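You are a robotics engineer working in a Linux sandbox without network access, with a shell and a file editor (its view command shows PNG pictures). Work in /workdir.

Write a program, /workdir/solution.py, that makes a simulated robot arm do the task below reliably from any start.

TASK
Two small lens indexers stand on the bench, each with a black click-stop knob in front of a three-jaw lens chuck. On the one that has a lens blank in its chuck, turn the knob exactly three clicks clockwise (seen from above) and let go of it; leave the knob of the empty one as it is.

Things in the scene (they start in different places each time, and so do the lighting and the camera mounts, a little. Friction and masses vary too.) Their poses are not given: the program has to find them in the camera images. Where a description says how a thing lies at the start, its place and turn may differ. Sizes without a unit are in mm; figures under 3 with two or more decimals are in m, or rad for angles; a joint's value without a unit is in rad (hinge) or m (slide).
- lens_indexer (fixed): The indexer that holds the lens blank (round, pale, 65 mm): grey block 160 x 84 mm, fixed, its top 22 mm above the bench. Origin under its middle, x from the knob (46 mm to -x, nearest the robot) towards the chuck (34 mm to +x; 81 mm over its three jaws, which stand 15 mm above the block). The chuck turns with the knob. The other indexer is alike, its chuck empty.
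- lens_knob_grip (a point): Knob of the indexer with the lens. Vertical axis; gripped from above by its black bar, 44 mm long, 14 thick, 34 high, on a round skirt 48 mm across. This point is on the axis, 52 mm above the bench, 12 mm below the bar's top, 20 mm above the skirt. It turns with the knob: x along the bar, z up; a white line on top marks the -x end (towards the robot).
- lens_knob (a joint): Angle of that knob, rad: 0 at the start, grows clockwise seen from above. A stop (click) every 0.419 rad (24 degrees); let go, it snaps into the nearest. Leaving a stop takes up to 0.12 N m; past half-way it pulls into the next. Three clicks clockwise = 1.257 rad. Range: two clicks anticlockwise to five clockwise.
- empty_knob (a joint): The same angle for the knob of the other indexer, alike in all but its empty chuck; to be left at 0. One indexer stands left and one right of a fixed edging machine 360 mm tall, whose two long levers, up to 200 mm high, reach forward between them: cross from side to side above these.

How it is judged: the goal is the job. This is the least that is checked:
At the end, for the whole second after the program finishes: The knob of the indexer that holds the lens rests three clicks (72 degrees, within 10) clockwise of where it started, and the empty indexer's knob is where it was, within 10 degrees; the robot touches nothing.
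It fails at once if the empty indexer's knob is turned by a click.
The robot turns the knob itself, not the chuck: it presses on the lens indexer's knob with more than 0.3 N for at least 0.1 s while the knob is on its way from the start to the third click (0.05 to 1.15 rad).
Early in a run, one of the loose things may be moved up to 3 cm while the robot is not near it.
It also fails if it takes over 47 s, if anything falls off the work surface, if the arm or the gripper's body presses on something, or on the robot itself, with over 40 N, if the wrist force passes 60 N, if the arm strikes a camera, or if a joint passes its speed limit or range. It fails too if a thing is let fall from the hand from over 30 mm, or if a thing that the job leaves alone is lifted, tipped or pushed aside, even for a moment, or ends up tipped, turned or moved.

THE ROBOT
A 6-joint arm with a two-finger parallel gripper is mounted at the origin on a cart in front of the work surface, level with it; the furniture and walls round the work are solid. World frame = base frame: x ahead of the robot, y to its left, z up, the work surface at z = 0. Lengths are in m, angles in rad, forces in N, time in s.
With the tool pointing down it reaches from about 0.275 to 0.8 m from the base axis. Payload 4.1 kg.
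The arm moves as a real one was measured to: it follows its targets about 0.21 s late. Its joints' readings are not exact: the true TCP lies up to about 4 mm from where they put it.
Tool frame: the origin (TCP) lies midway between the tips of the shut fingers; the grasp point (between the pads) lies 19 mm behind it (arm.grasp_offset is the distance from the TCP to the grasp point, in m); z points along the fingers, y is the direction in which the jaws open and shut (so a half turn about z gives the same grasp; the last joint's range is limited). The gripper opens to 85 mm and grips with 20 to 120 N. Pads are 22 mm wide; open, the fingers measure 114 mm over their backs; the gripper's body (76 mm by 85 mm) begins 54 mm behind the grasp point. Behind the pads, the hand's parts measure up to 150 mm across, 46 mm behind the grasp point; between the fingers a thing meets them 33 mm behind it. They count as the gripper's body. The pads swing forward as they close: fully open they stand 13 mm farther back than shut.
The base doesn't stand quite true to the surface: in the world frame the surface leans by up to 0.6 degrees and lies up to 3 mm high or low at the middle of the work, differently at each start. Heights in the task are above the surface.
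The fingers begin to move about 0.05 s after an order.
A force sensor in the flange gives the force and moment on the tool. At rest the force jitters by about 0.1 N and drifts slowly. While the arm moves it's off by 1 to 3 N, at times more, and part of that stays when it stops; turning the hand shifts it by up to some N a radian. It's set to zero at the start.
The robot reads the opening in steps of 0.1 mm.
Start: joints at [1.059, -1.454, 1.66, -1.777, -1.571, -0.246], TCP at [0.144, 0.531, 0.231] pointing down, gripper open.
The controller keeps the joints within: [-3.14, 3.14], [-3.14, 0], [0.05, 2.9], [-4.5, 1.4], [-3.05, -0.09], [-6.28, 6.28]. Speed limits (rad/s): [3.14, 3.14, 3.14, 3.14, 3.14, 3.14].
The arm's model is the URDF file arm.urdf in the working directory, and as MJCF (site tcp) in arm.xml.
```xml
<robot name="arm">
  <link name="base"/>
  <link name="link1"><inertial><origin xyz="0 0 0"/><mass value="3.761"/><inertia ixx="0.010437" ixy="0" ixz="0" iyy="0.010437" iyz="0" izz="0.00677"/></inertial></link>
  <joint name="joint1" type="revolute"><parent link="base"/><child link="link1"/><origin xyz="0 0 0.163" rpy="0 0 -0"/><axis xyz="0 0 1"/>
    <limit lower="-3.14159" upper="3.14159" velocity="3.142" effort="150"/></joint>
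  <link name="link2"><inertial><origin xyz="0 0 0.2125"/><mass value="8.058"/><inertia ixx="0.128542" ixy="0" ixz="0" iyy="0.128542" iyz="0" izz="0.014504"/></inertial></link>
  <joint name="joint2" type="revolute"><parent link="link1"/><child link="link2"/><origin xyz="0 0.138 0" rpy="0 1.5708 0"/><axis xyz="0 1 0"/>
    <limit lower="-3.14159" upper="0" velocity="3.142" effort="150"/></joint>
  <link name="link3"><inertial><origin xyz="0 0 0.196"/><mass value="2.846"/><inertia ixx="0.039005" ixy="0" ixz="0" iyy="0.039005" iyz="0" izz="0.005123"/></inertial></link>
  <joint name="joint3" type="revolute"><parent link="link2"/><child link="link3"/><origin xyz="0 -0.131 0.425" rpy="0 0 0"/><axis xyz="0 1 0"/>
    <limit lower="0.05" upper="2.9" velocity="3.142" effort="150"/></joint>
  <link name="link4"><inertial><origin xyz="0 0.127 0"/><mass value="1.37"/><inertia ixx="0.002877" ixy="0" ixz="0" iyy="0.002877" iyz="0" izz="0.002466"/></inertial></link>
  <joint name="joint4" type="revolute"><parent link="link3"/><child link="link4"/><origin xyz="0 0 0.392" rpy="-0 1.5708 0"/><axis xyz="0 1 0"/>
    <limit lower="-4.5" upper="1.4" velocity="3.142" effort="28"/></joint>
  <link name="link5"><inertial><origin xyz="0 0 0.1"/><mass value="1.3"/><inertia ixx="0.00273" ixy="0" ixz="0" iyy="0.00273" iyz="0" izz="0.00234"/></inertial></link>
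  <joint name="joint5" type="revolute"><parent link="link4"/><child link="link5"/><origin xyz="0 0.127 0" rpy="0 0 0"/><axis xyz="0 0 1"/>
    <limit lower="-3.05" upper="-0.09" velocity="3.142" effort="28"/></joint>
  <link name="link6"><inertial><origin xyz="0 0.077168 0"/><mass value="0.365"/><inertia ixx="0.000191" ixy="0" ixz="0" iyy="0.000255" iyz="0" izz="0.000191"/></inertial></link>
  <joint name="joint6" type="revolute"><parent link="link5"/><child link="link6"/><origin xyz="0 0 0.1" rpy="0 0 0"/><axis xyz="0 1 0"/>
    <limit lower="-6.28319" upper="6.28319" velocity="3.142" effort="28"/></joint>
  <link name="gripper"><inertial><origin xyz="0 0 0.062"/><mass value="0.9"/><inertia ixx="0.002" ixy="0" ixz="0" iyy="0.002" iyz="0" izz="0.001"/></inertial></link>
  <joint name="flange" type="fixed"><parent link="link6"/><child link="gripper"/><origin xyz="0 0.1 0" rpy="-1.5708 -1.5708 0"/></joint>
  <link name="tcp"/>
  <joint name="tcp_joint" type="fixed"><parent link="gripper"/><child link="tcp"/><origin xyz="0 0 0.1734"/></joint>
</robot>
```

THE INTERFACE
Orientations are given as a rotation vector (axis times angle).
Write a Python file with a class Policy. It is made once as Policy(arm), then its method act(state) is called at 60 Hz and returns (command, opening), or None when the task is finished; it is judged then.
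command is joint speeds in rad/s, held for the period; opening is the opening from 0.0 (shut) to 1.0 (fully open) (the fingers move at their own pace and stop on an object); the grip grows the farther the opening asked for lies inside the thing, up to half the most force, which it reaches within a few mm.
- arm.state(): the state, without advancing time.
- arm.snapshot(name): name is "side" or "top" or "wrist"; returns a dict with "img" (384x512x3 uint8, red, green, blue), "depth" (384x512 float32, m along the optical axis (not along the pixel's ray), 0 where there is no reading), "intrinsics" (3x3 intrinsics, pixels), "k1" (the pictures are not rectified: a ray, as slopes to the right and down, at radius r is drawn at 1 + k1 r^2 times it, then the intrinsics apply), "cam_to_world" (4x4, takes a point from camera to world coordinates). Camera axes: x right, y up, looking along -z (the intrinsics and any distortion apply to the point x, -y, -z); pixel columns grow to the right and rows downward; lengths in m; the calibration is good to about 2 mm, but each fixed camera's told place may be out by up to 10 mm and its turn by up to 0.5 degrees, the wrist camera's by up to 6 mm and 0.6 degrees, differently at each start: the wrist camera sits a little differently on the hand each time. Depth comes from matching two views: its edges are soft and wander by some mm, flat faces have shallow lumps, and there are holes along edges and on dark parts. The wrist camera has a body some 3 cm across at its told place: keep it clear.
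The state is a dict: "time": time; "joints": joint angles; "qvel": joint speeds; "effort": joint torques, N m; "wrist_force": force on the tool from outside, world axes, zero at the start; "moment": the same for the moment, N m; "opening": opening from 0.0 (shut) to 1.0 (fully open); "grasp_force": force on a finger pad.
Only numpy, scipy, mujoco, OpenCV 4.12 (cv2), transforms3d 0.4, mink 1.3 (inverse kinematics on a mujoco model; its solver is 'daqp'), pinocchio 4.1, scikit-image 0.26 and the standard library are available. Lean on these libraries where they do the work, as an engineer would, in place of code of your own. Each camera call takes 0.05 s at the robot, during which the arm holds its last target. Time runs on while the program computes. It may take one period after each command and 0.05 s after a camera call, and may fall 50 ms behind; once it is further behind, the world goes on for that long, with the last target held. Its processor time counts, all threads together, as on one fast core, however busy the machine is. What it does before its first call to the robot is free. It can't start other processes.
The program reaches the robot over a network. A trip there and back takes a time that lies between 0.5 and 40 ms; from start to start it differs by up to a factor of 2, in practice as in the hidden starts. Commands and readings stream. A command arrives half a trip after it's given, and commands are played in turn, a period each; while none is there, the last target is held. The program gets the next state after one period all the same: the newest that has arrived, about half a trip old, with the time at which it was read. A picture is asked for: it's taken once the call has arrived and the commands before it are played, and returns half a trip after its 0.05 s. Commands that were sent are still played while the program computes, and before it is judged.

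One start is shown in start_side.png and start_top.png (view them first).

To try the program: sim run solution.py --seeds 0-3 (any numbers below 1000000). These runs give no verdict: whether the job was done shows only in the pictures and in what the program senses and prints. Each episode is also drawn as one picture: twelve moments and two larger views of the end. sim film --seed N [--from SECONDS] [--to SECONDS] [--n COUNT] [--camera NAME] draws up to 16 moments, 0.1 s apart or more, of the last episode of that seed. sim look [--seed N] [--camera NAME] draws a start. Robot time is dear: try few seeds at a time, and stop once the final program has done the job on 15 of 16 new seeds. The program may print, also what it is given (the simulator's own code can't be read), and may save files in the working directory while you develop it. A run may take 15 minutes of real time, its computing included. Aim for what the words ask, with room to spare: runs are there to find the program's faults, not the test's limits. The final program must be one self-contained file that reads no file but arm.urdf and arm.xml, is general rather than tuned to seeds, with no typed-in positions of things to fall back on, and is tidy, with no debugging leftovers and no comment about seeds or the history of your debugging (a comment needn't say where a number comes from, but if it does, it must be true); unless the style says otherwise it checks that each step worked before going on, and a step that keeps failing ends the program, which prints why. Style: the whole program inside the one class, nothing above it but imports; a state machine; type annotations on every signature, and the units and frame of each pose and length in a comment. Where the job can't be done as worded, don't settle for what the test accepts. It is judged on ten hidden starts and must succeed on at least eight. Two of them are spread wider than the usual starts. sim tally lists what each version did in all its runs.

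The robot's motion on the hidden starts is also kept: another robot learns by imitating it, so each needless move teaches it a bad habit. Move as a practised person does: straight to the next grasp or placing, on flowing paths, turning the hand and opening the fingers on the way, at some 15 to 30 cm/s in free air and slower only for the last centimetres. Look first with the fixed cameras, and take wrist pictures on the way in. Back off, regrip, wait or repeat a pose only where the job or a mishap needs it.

View /workdir/start_side.png

View /workdir/start_top.png

```bash
cd /workdir; ls -la; cat arm.xml; sim --help; sim run --help; nproc
```

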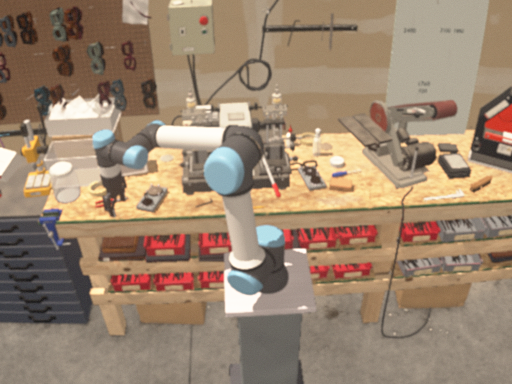

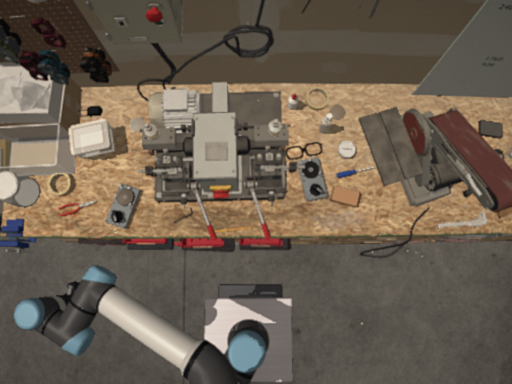

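```text
total 608
drwxr-xr-x  3 agent agent   4096 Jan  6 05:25 .
drwxr-xr-x 23 root  root    4096 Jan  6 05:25 ..
-rw-r--r--  1 agent agent   2853 Jan  1  1970 arm.urdf
-rw-r--r--  1 agent agent   1908 Jan  1  1970 arm.xml
drwxr-xr-x  2 agent agent   4096 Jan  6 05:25 pics
-rw-r--r--  1 agent agent 312793 Jan  1  1970 start_side.png
-rw-r--r--  1 agent agent 283056 Jan  1  1970 start_top.png
<mujoco model="arm">
  <compiler angle="radian" eulerseq="XYZ"/>
  <worldbody>
    <body name="link1" pos="0 0 0.163" euler="0 0 -0">
      <joint name="joint1" axis="0 0 1" range="-3.14159 3.14159" armature="2.92"/>
      <inertial pos="0 0 0" mass="3.761" fullinertia="0.010437 0.010437 0.00677 0 0 0"/>
      <body name="link2" pos="0 0.138 0" euler="0 1.5708 0">
        <joint name="joint2" axis="0 1 0" range="-3.14159 0" armature="2.92"/>
        <inertial pos="0 0 0.2125" mass="8.058" fullinertia="0.128542 0.128542 0.014504 0 0 0"/>
        <body name="link3" pos="0 -0.131 0.425" euler="0 0 0">
          <joint name="joint3" axis="0 1 0" range="0.05 2.9" armature="2.59"/>
          <inertial pos="0 0 0.196" mass="2.846" fullinertia="0.039005 0.039005 0.005123 0 0 0"/>
          <body name="link4" pos="0 0 0.392" euler="-0 1.5708 0">
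            <joint name="joint4" axis="0 1 0" range="-4.5 1.4" armature="0.302"/>
            <inertial pos="0 0.127 0" mass="1.37" fullinertia="0.002877 0.002877 0.002466 0 0 0"/>
            <body name="link5" pos="0 0.127 0" euler="0 0 0">
              <joint name="joint5" axis="0 0 1" range="-3.05 -0.09" armature="0.297"/>
              <inertial pos="0 0 0.1" mass="1.3" fullinertia="0.00273 0.00273 0.00234 0 0 0"/>
              <body name="link6" pos="0 0 0.1" euler="0 0 0">
                <joint name="joint6" axis="0 1 0" range="-6.28319 6.28319" armature="0.292"/>
                <inertial pos="0 0.077168 0" mass="0.365" fullinertia="0.000191 0.000255 0.000191 0 0 0"/>
                <body name="gripper" pos="0 0.1 0" euler="-1.5708 -1.5708 0">
                  <inertial pos="0 0 0.062" mass="0.9" diaginertia="0.002 0.002 0.001"/>
                  <site name="tcp" pos="0 0 0.1734"/>
                </body>
              </body>
            </body>
          </body>
        </body>
      </body>
    </body>
  </worldbody>
</mujoco>usage: sim [-h] {run,look,film,tally} ...

positional arguments:
  {run,look,film,tally}

options:
  -h, --help            show this help message and exit
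usage: sim run [-h] [--seeds SEEDS] [--film] program

positional arguments:
  program

options:
  -h, --help     show this help message and exit
  --seeds SEEDS
  --film
4
```

```bash
cd /workdir; sim look --help; sim film --help; sim look --seed 1; sim look --seed 1 --camera wrist; ls pics; sim tally
```

```text
usage: sim look [-h] [--seed SEED] [--camera CAMERA]

options:
  -h, --help       show this help message and exit
  --seed SEED
  --camera CAMERA
usage: sim film [-h] [--seed SEED] [--from START] [--to STOP] [--n N]
                [--camera CAMERA]

options:
  -h, --help       show this help message and exit
  --seed SEED
  --from START
  --to STOP
  --n N
  --camera CAMERA
picture: /workdir/pics/look_1.png
picture: /workdir/pics/look_2.png
look_1.png
look_2.png
no runs yet
```

```bash
cd /workdir; mkdir -p data; cat > grab.py <<'E'
import numpy as np, pickle, time, os
class Policy:
    def __init__(s, arm):
        s.arm=arm
        d={n:arm.snapshot(n) for n in ('top','side','wrist')}
        d['state']=arm.state()
        import hashlib
        k=len(os.listdir('data'))
        fn='data/s_%s.pkl'%hashlib.md5(d['top']['img'].tobytes()).hexdigest()[:6]
        pickle.dump(d,open(fn,'wb')); print(fn, d['state'], arm.grasp_offset, [a for a in dir(arm) if a[0]!='_'])
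    def act(s,st): return None
E
sim run grab.py --seeds 0-7; ls data pics
```

View /workdir/pics/look_1.png

View /workdir/pics/look_2.png

```text
seed 0: ran (1.47 s)
  peaks (forces smoothed over 0.04 s; joint_speed as a share of its limit): {'wrist_N': 0.02, 'joint_speed': 0.0}
  printed:
    data/s_23a51e.pkl {'time': 0.1667, 'joints': array([ 1.058892, -1.4535  ,  1.659996, -1.777308, -1.5708  , -0.246108]), 'qvel': array([0.00082305, 0.00012032, 0.0013142 , 0.00110715, 0.00078106,
           0.00072643]), 'effort': array([-3.36170948e-03, -2.81489358e+01, -2.26896659e+01, -2.51686609e+00,
            2.69394080e-03, -4.23510423e-03]), 'wrist_force': array([0.18951588, 0.04658358, 0.05586201]), 'moment': array([ 0.00384243, -0.00173657,  0.00067569]), 'grasp_force': 0.0, 'opening': 0.9998360655737705} 0.0187 ['Unreachable', 'grasp_offset', 'snapshot', 'state']
seed 1: ran (1.47 s)
  peaks (forces smoothed over 0.04 s; joint_speed as a share of its limit): {'wrist_N': 0.02, 'joint_speed': 0.0}
  printed:
    data/s_55885d.pkl {'time': 0.1667, 'joints': array([ 1.058904, -1.4535  ,  1.659996, -1.777296, -1.5708  , -0.246096]), 'qvel': array([-1.56218112e-04, -5.04740169e-04, -8.47504050e-07, -4.81431544e-04,
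           -5.26763625e-05,  4.88168348e-06]), 'effort': array([-2.83677260e-01, -2.78060372e+01, -2.27254857e+01, -2.53151375e+00,
           -1.25676991e-02, -5.08536102e-03]), 'wrist_force': array([-0.03697568,  0.23132048, -0.09679327]), 'moment': array([0.00219126, 0.00348578, 0.00011581]), 'grasp_force': 0.0, 'opening': 0.9998360655737705} 0.0187 ['Unreachable', 'grasp_offset', 'snapshot', 'state']
seed 2: ran (1.47 s)
  peaks (forces smoothed over 0.04 s; joint_speed as a share of its limit): {'wrist_N': 0.02, 'joint_speed': 0.0}
  printed:
    data/s_ddeb36.pkl {'time': 0.175, 'joints': array([ 1.058904, -1.4535  ,  1.659996, -1.777296, -1.5708  , -0.246096]), 'qvel': array([ 5.51613500e-04, -1.80595944e-04,  1.55399193e-03, -1.03844707e-03,
            7.31334715e-04,  4.36199906e-06]), 'effort': array([ 5.72616204e-02, -2.82511771e+01, -2.26667335e+01, -2.50855940e+00,
            5.72459291e-03,  5.57124277e-03]), 'wrist_force': array([-0.02566714, -0.29071537,  0.1496307 ]), 'moment': array([ 0.00196073, -0.00188226,  0.00037115]), 'grasp_force': 0.0, 'opening': 0.9998360655737705} 0.0187 ['Unreachable', 'grasp_offset', 'snapshot', 'state']
seed 3: ran (1.47 s)
  peaks (forces smoothed over 0.04 s; joint_speed as a share of its limit): {'wrist_N': 0.01, 'joint_speed': 0.0}
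  printed:
    data/s_4ad6c5.pkl {'time': 0.1667, 'joints': array([ 1.058904, -1.4535  ,  1.660008, -1.777296, -1.5708  , -0.246096]), 'qvel': array([ 0.0016572 , -0.0004862 , -0.00021819, -0.00016416,  0.0005315 ,
           -0.00016061]), 'effort': array([ 3.12635777e-01, -2.82544403e+01, -2.26621406e+01, -2.51687608e+00,
            1.53455623e-02,  1.16796651e-03]), 'wrist_force': array([-0.11886628, -0.04333964, -0.06219471]), 'moment': array([ 0.00247448,  0.00159046, -0.00789664]), 'grasp_force': 0.0, 'opening': 0.9998360655737705} 0.0187 ['Unreachable', 'grasp_offset', 'snapshot', 'state']
seed 4: ran (1.47 s)
  peaks (forces smoothed over 0.04 s; joint_speed as a share of its limit): {'wrist_N': 0.02, 'joint_speed': 0.0}
  printed:
    data/s_782224.pkl {'time': 0.1667, 'joints': array([ 1.058904, -1.4535  ,  1.659996, -1.777308, -1.5708  , -0.246096]), 'qvel': array([-0.00033494, -0.00054461,  0.00092335,  0.00106548,  0.00053295,
           -0.00101088]), 'effort': array([-2.00102442e-01, -2.77968690e+01, -2.27390526e+01, -2.53153165e+00,
           -2.82039456e-03,  9.41011448e-03]), 'wrist_force': array([-0.11527415,  0.09204231, -0.1759387 ]), 'moment': array([ 0.0003739 , -0.00420328, -0.00113549]), 'grasp_force': 0.0, 'opening': 0.9998360655737705} 0.0187 ['Unreachable', 'grasp_offset', 'snapshot', 'state']
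seed 5: ran (1.47 s)
  peaks (forces smoothed over 0.04 s; joint_speed as a share of its limit): {'wrist_N': 0.02, 'joint_speed': 0.0}
  printed:
    data/s_0dab15.pkl {'time': 0.1667, 'joints': array([ 1.058904, -1.4535  ,  1.659996, -1.777308, -1.5708  , -0.246096]), 'qvel': array([-1.26364164e-04,  8.45160858e-04, -3.54353807e-04,  4.09769367e-06,
            8.61622903e-05,  3.91231470e-04]), 'effort': array([-1.13226681e-02, -2.82706180e+01, -2.26662019e+01, -2.52988328e+00,
            2.18698323e-03, -4.07806172e-03]), 'wrist_force': array([ 0.1510499 ,  0.09477315, -0.20722582]), 'moment': array([-0.0052436 ,  0.00180177, -0.00238951]), 'grasp_force': 0.0, 'opening': 0.9998360655737705} 0.0187 ['Unreachable', 'grasp_offset', 'snapshot', 'state']
seed 6: ran (1.47 s)
  peaks (forces smoothed over 0.04 s; joint_speed as a share of its limit): {'wrist_N': 0.02, 'joint_speed': 0.0}
  printed:
    data/s_fb02e3.pkl {'time': 0.175, 'joints': array([ 1.058904, -1.4535  ,  1.659996, -1.777296, -1.5708  , -0.246096]), 'qvel': array([-7.03697133e-05, -1.53873081e-03, -9.62842905e-04, -3.84155990e-05,
           -8.93600085e-04,  2.25437374e-04]), 'effort': array([-2.39836128e-01, -2.78930529e+01, -2.27130093e+01, -2.53230727e+00,
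            3.10964001e-03, -2.78472647e-03]), 'wrist_force': array([ 0.03944619, -0.18712087,  0.06999851]), 'moment': array([-0.00177575, -0.00439528,  0.00267835]), 'grasp_force': 0.0, 'opening': 0.9998360655737705} 0.0187 ['Unreachable', 'grasp_offset', 'snapshot', 'state']
seed 7: ran (1.47 s)
  peaks (forces smoothed over 0.04 s; joint_speed as a share of its limit): {'wrist_N': 0.02, 'joint_speed': 0.0}
  printed:
    data/s_9e5c5c.pkl {'time': 0.1667, 'joints': array([ 1.058904, -1.4535  ,  1.659996, -1.777296, -1.5708  , -0.246096]), 'qvel': array([ 0.001017  ,  0.0010165 ,  0.00063178, -0.00052944, -0.00051744,
           -0.00082277]), 'effort': array([ 1.52262637e-01, -2.83242221e+01, -2.26630921e+01, -2.51201484e+00,
            1.03932647e-02,  4.37575612e-04]), 'wrist_force': array([-0.12186388, -0.15682539, -0.02101497]), 'moment': array([ 0.00139498,  0.00329952, -0.00319045]), 'grasp_force': 0.0, 'opening': 0.9998360655737705} 0.0187 ['Unreachable', 'grasp_offset', 'snapshot', 'state']
8 run
data:
s_0dab15.pkl
s_23a51e.pkl
s_4ad6c5.pkl
s_55885d.pkl
s_782224.pkl
s_9e5c5c.pkl
s_ddeb36.pkl
s_fb02e3.pkl

pics:
look_1.png
look_2.png
```

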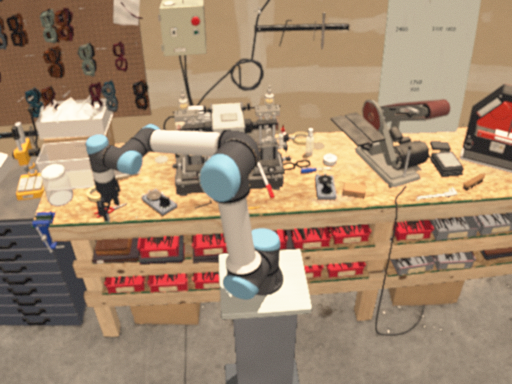

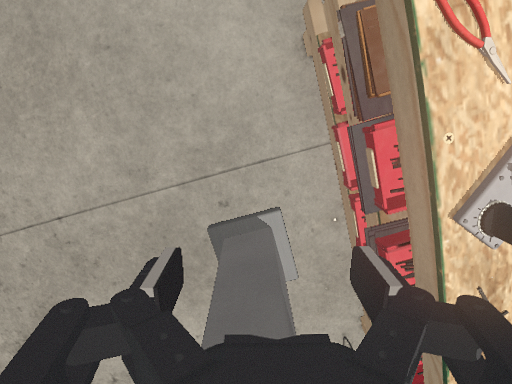

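```bash
cd /workdir; cat > util.py <<'E'
import numpy as np, pickle, cv2, mujoco
np.set_printoptions(precision=4,suppress=True,linewidth=150)
S=['23a51e','55885d','ddeb36','4ad6c5','782224','0dab15','fb02e3','9e5c5c']
def load(i): return pickle.load(open('data/s_%s.pkl'%S[i],'rb'))
def proj(s,P):
    T=s['cam_to_world'];c=(P-T[:3,3])@T[:3,:3]
    x=c[...,0]/-c[...,2];y=c[...,1]/c[...,2];f=1+s['k1']*(x*x+y*y);K=s['intrinsics']
    return np.stack([K[0,0]*x*f+K[0,2],K[1,1]*y*f+K[1,2]],-1)
def cloud(s):
    K=s['intrinsics'];v,u=np.mgrid[:384,:512]
    xd=(u-K[0,2])/K[0,0];yd=(v-K[1,2])/K[1,1];x,y=xd,yd
    for _ in range(8):
        f=1+s['k1']*(x*x+y*y);x,y=xd/f,yd/f
    d=s['depth'];T=s['cam_to_world']
    return np.stack([x*d,-y*d,-d],-1)@T[:3,:3].T+T[:3,3]
def ortho(s,a,xs,ys,z,it=cv2.INTER_CUBIC):
    X,Y=np.meshgrid(xs,ys,indexing='ij');uv=proj(s,np.stack([X,Y,X*0+z],-1)).astype('f4')
    return cv2.remap(a,uv[...,0],uv[...,1],it)
m=mujoco.MjModel.from_xml_path('arm.xml');dd=mujoco.MjData(m)
def fk(q):
    dd.qpos[:]=q;mujoco.mj_kinematics(m,dd);T=np.eye(4);T[:3,:3]=dd.site_xmat[0].reshape(3,3);T[:3,3]=dd.site_xpos[0];return T
E
cat > a.py <<'E'
from util import *
d=load(0)
for n in ('top','side','wrist'): print(n,d[n].keys(),d[n]['intrinsics'],d[n]['k1'],d[n]['cam_to_world'],sep='\n')
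print(fk(d['state']['joints']))
for i in range(3):
    d=load(i);print(np.linalg.inv(fk(d['state']['joints']))@d['wrist']['cam_to_world'])
rows=[]
xs=np.arange(.75,.28,-.0017);ys=np.arange(.65,-.6,-.0017)
for i in range(8):
    s=load(i)['top'];P=cloud(s);z=np.where(s['depth']>0,P[...,2],-1).astype('f4')
    a=ortho(s,s['img'],xs,ys,.022)[...,::-1];h=ortho(s,z,xs,ys,.022,cv2.INTER_NEAREST)
    c=cv2.applyColorMap(np.clip((h+.015)/.09*255,0,255).astype('u1'),cv2.COLORMAP_TURBO);c[h==-1]=0
    rows.append(np.hstack([a,c]))
cv2.imwrite('pics/a.png',np.vstack(rows[:4]));cv2.imwrite('pics/b.png',np.vstack(rows[4:]))
E
python a.py
```

View /workdir/pics/a.png

View /workdir/pics/b.png

```text
top
dict_keys(['img', 'depth', 'intrinsics', 'k1', 'cam_to_world'])
[[409.1992   0.     251.3326]
 [  0.     409.1992 192.082 ]
 [  0.       0.       1.    ]]
-0.1118035219916941
[[-0.0002  0.9848 -0.1739  0.2838]
 [-1.     -0.0009 -0.0036  0.0047]
 [-0.0037  0.1739  0.9848  1.5317]
 [ 0.      0.      0.      1.    ]]
side
dict_keys(['img', 'depth', 'intrinsics', 'k1', 'cam_to_world'])
[[515.2481   0.     257.6136]
 [  0.     515.2481 182.9336]
 [  0.       0.       1.    ]]
-0.23367064634094278
[[-0.0791  0.5966 -0.7986 -1.2903]
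 [-0.9966 -0.0664  0.0491  0.0965]
 [-0.0237  0.7998  0.5998  1.4085]
 [ 0.      0.      0.      1.    ]]
wrist
dict_keys(['img', 'depth', 'intrinsics', 'k1', 'cam_to_world'])
[[286.8012   0.     253.5751]
 [  0.     286.8012 193.3118]
 [  0.       0.       1.    ]]
-0.0656190573386166
[[ 0.965   0.251   0.0754  0.1524]
 [-0.2621  0.9257  0.2727  0.6029]
 [-0.0014 -0.2829  0.9592  0.3747]
 [ 0.      0.      0.      1.    ]]
[[ 0.2627  0.9649  0.      0.1445]
 [ 0.9649 -0.2627  0.      0.5307]
 [ 0.      0.     -1.      0.2313]
 [ 0.      0.      0.      1.    ]]
[[ 0.0006  0.9591  0.2829  0.0717]
 [ 1.     -0.001   0.0012 -0.0113]
 [ 0.0014  0.2829 -0.9591 -0.1434]
 [ 0.      0.      0.      1.    ]]
[[ 0.0006  0.9592  0.2829  0.0717]
 [ 1.     -0.001   0.0012 -0.0113]
 [ 0.0014  0.2829 -0.9592 -0.1434]
 [ 0.      0.      0.      1.    ]]
[[ 0.0006  0.9592  0.2829  0.0717]
 [ 1.     -0.001   0.0012 -0.0113]
 [ 0.0014  0.2829 -0.9592 -0.1434]
 [ 0.      0.      0.      1.    ]]
```

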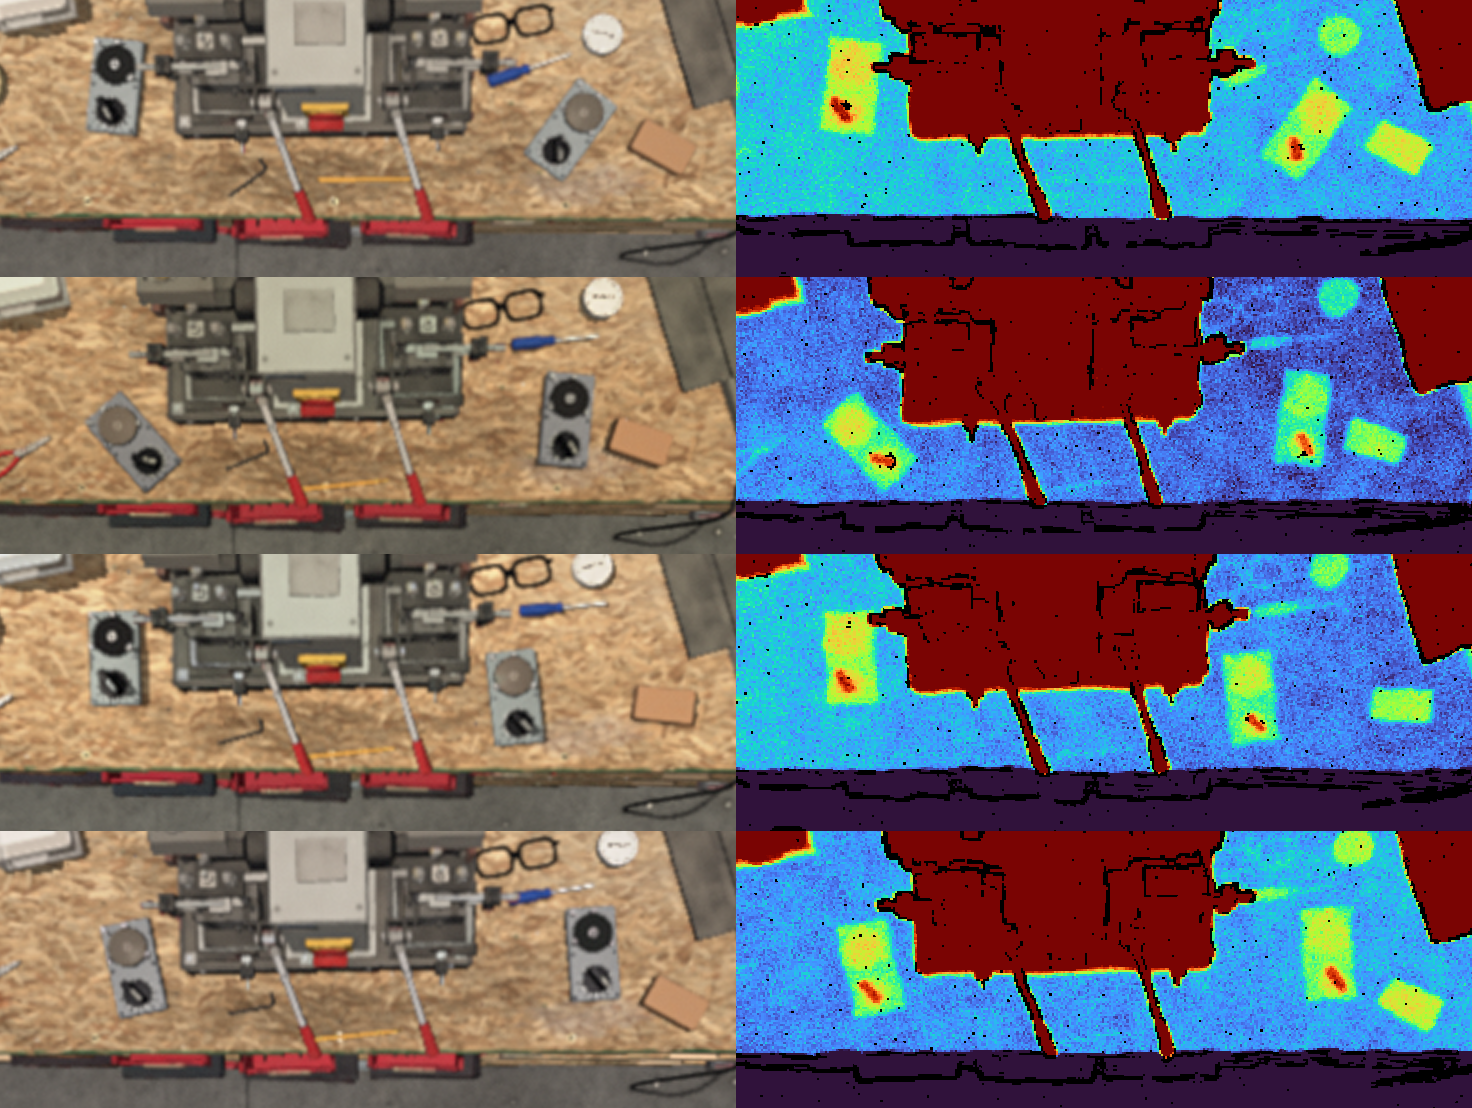

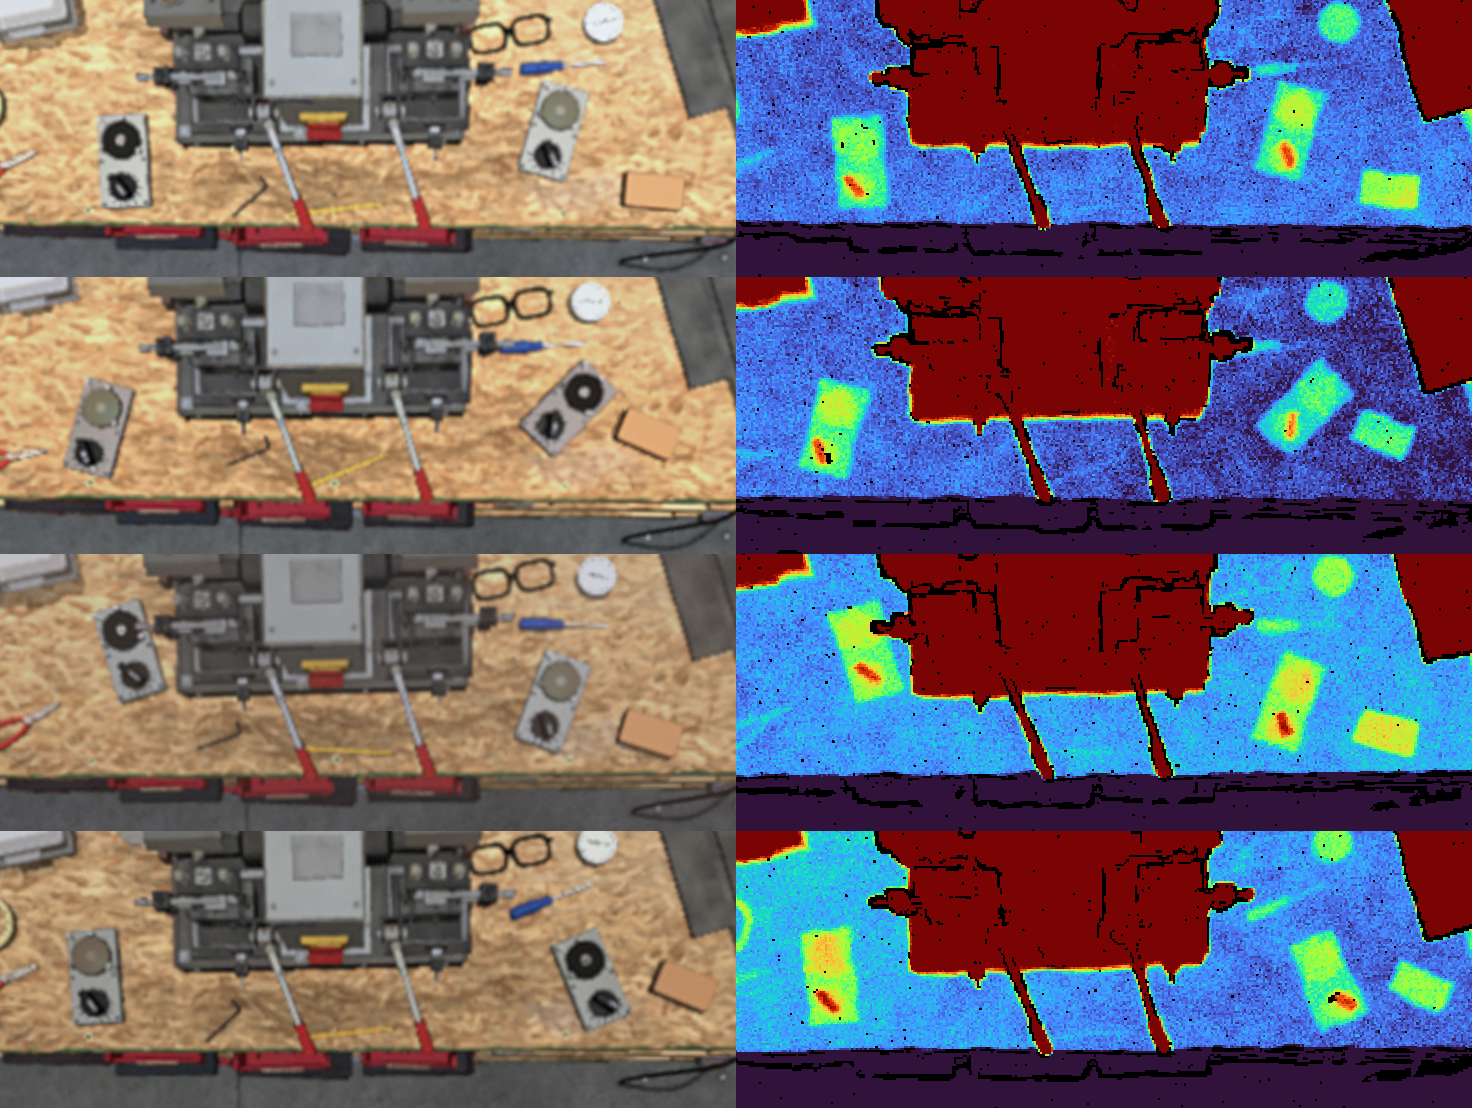

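```bash
cd /workdir; cat > a.py <<'E'
from util import *
import matplotlib; matplotlib.use('Agg'); import matplotlib.pyplot as plt
fig,ax=plt.subplots(2,1,figsize=(15,14))
for a,i in zip(ax,(6,2)):
    s=load(i)['top'];P=cloud(s)[s['depth']>0];P=P[(P[:,0]>.2)&(P[:,0]<.9)&(abs(P[:,1])<.75)&(P[:,2]>-.03)];P=P[np.argsort(P[:,2])]
    c=a.scatter(-P[:,1],P[:,0],c=P[:,2],s=14,marker='s',cmap='nipy_spectral',vmin=0,vmax=.36);a.set_aspect(1);plt.colorbar(c);a.grid()
plt.tight_layout();plt.savefig('pics/a.png')
E
python a.py; cat > b.py <<'E'
from util import *
o=[]
for i in range(4):
    s=load(i)['wrist'];c=cv2.applyColorMap(np.clip((s['depth']-.05)/.15*255,0,255).astype('u1'),cv2.COLORMAP_TURBO);c[s['depth']==0]=0
    o.append(cv2.resize(np.hstack([s['img'][200:,:,::-1],c[200:]]),None,fx=1.5,fy=1.5,interpolation=cv2.INTER_NEAREST));print(s['intrinsics'].ravel(),s['k1'])
cv2.imwrite('pics/b.png',np.vstack(o))
E
python b.py
```

View /workdir/pics/a.png

View /workdir/pics/b.png

```text
[286.8012   0.     253.5751   0.     286.8012 193.3118   0.       0.       1.    ] -0.0656190573386166
[286.8012   0.     253.5751   0.     286.8012 193.3118   0.       0.       1.    ] -0.0656190573386166
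[286.8012   0.     253.5751   0.     286.8012 193.3118   0.       0.       1.    ] -0.0656190573386166
[286.8012   0.     253.5751   0.     286.8012 193.3118   0.       0.       1.    ] -0.0656190573386166
Traceback (most recent call last):
  File "/workdir/a.py", line 2, in <module>
    import matplotlib; matplotlib.use('Agg'); import matplotlib.pyplot as plt
    ^^^^^^^^^^^^^^^^^
ModuleNotFoundError: No module named 'matplotlib'
```

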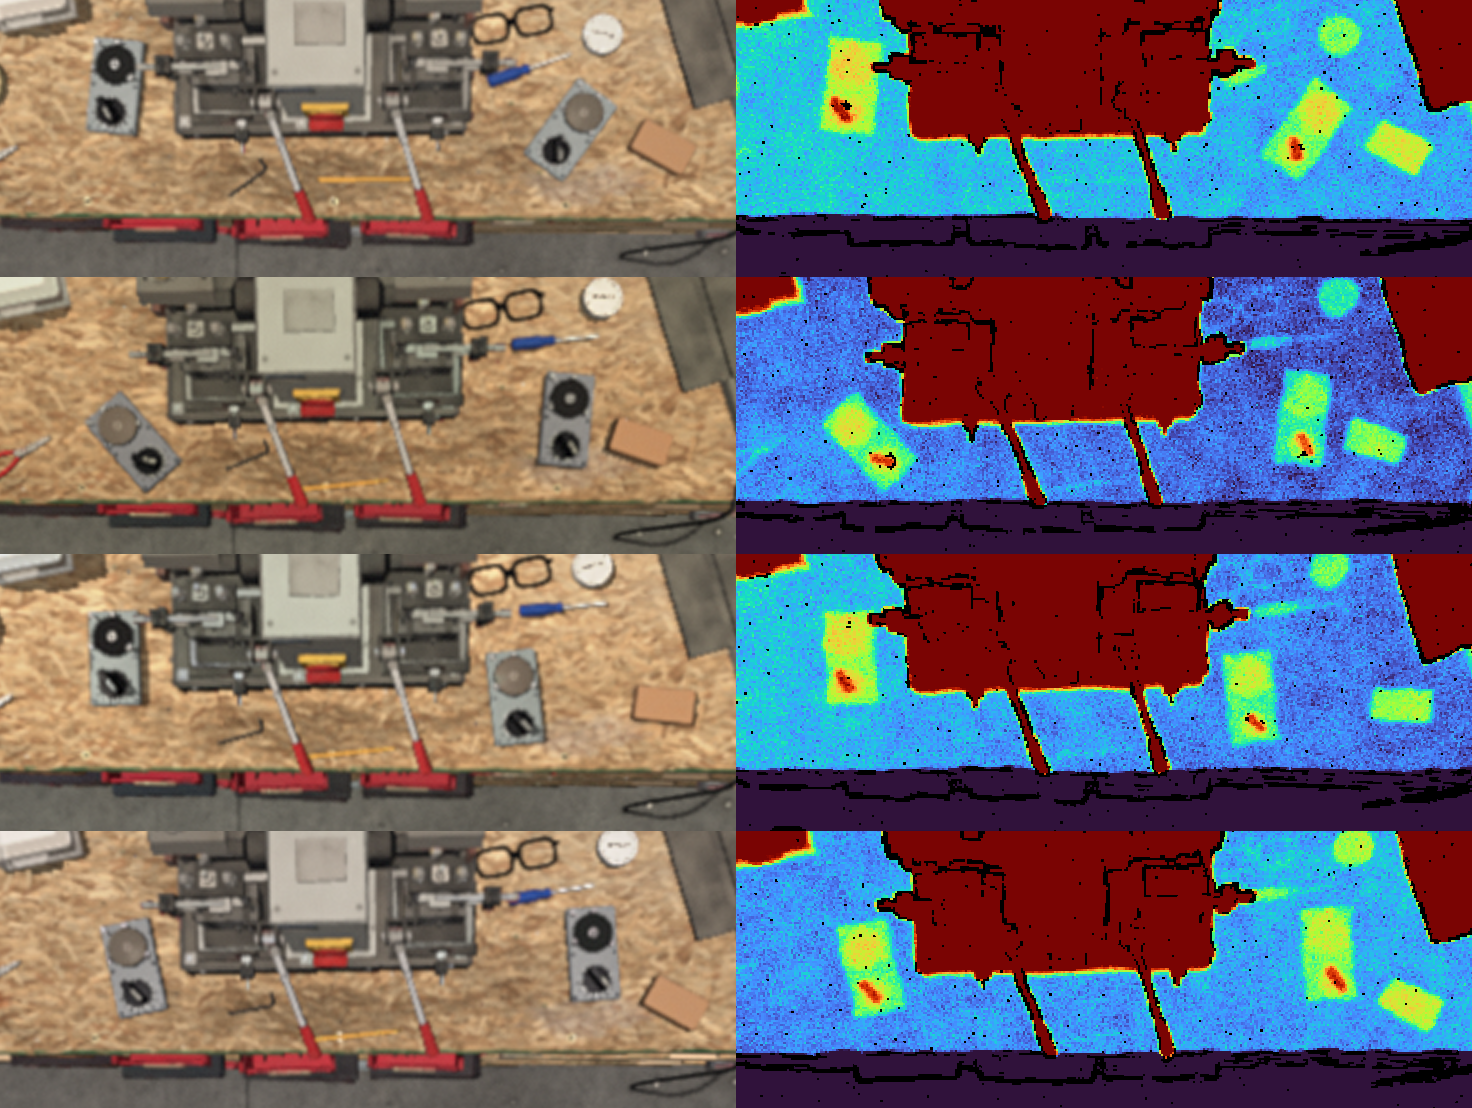

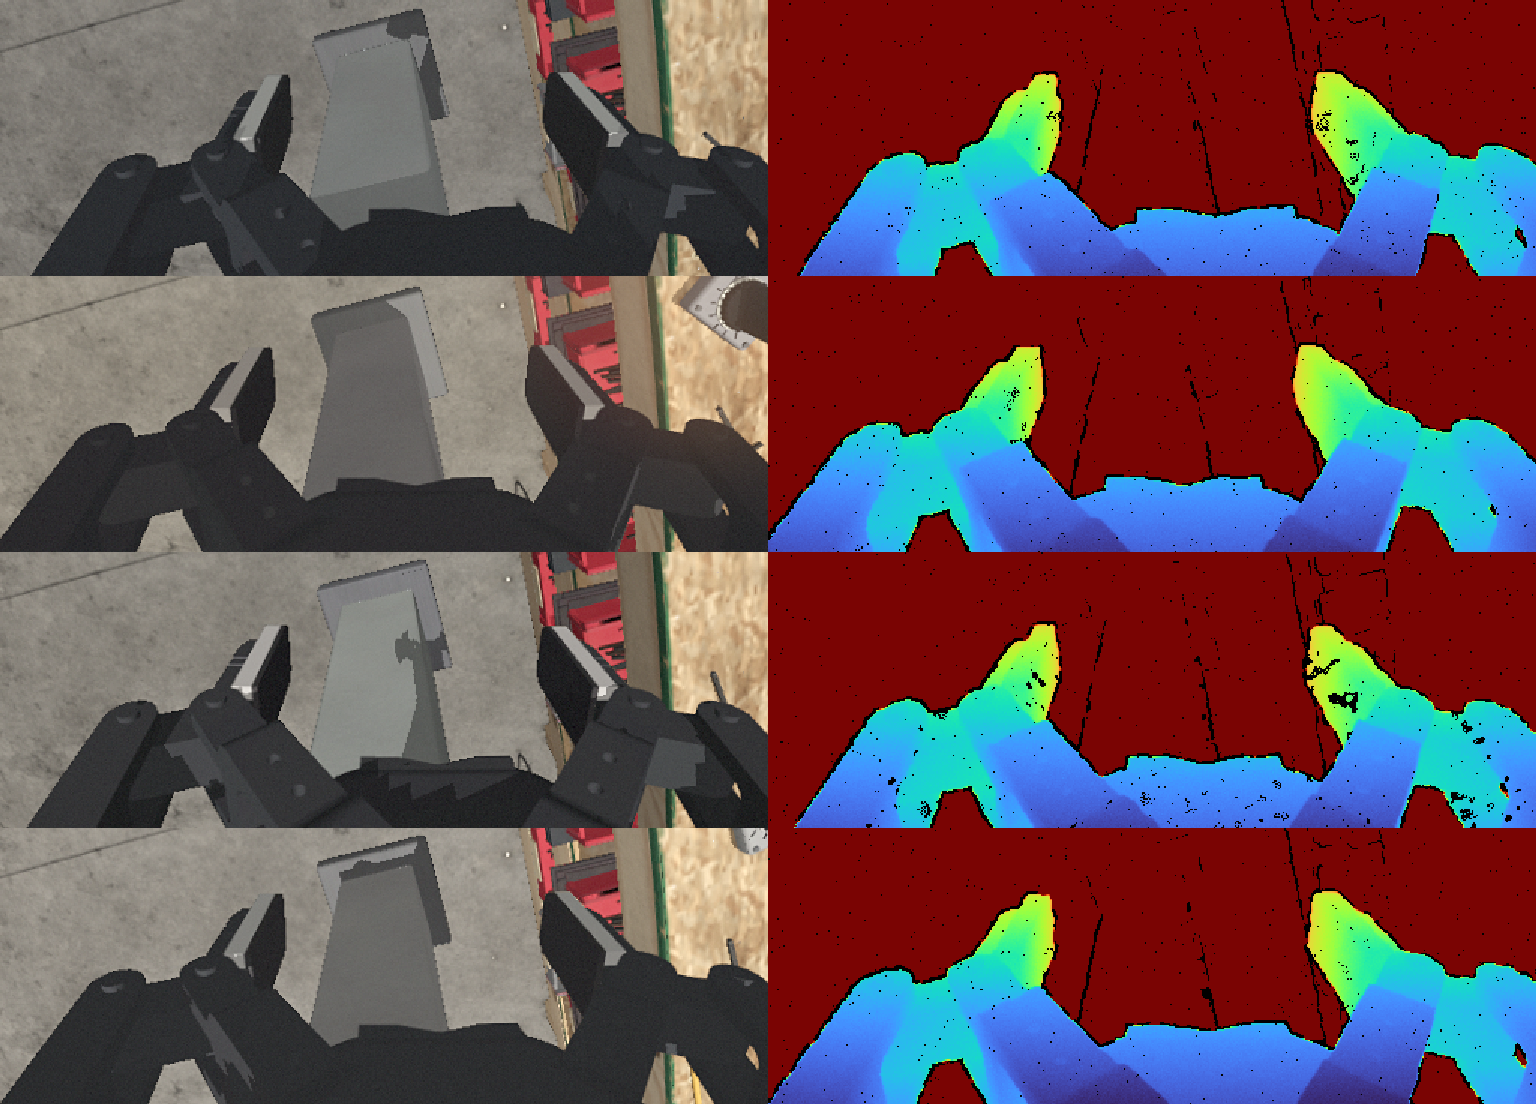

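```bash
cd /workdir; cat > a.py <<'E'
from util import *
o=[]
for i in (6,2):
    s=load(i)['top'];P=cloud(s)[s['depth']>0];P=P[(P[:,0]>.2)&(P[:,0]<.85)&(abs(P[:,1])<.7)&(P[:,2]>-.03)];P=P[np.argsort(P[:,2])]
    im=np.zeros((650,1400,3),'u1');col=cv2.applyColorMap(np.clip(P[:,2]/.36*255,0,255).astype('u1')[:,None],cv2.COLORMAP_TURBO)[:,0]
    for p,c in zip(P,col): cv2.circle(im,(int(700-p[1]*1000),int(850-p[0]*1000)),3,c.tolist(),-1)
    for y in range(-6,7):cv2.line(im,(700-y*100,0),(700-y*100,650),(99,99,99));cv2.putText(im,str(y/10),(700-y*100,640),0,.4,(255,255,255))
    for x in range(3,9):cv2.line(im,(0,850-x*100),(1400,850-x*100),(99,99,99));cv2.putText(im,str(x/10),(0,850-x*100),0,.4,(255,255,255))
    for k in range(0,37,4):
        c=cv2.applyColorMap(np.uint8([[k/36*255]]),cv2.COLORMAP_TURBO)[0,0].tolist();cv2.putText(im,str(k*10),(100+k*20,600),0,.7,c,2)
    o.append(im)
cv2.imwrite('pics/a.png',np.vstack(o))
o=[]
for i in range(4):
    d=load(i);s=d['wrist'];T=fk(d['state']['joints']);P=cloud(s)[(s['depth']>0)&(s['depth']<.2)];P=(P-T[:3,3])@T[:3,:3]*1000
    im=np.zeros((600,800,3),'u1')
    P=P[P[:,2]>-55]
    col=cv2.applyColorMap(np.clip((P[:,2]+55)/50*255,0,255).astype('u1')[:,None],cv2.COLORMAP_TURBO)[:,0]
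    for p,c in zip(P,col):
        cv2.circle(im,(int(400+p[1]*5),int(130-p[0]*5)),1,c.tolist(),-1);cv2.circle(im,(int(400+p[1]*5),int(580+p[2]*5)),1,c.tolist(),-1)
    for y in (-42.5,0,42.5): cv2.line(im,(int(400+y*5),0),(int(400+y*5),600),(200,200,200))
    for x in (130-55,130,130+55,580,580-65): cv2.line(im,(0,x),(800,x),(200,200,200))
    o.append(im)
cv2.imwrite('pics/b.png',np.vstack([np.hstack(o[:2]),np.hstack(o[2:])]))
E
python a.py
```

View /workdir/pics/a.png

View /workdir/pics/b.png

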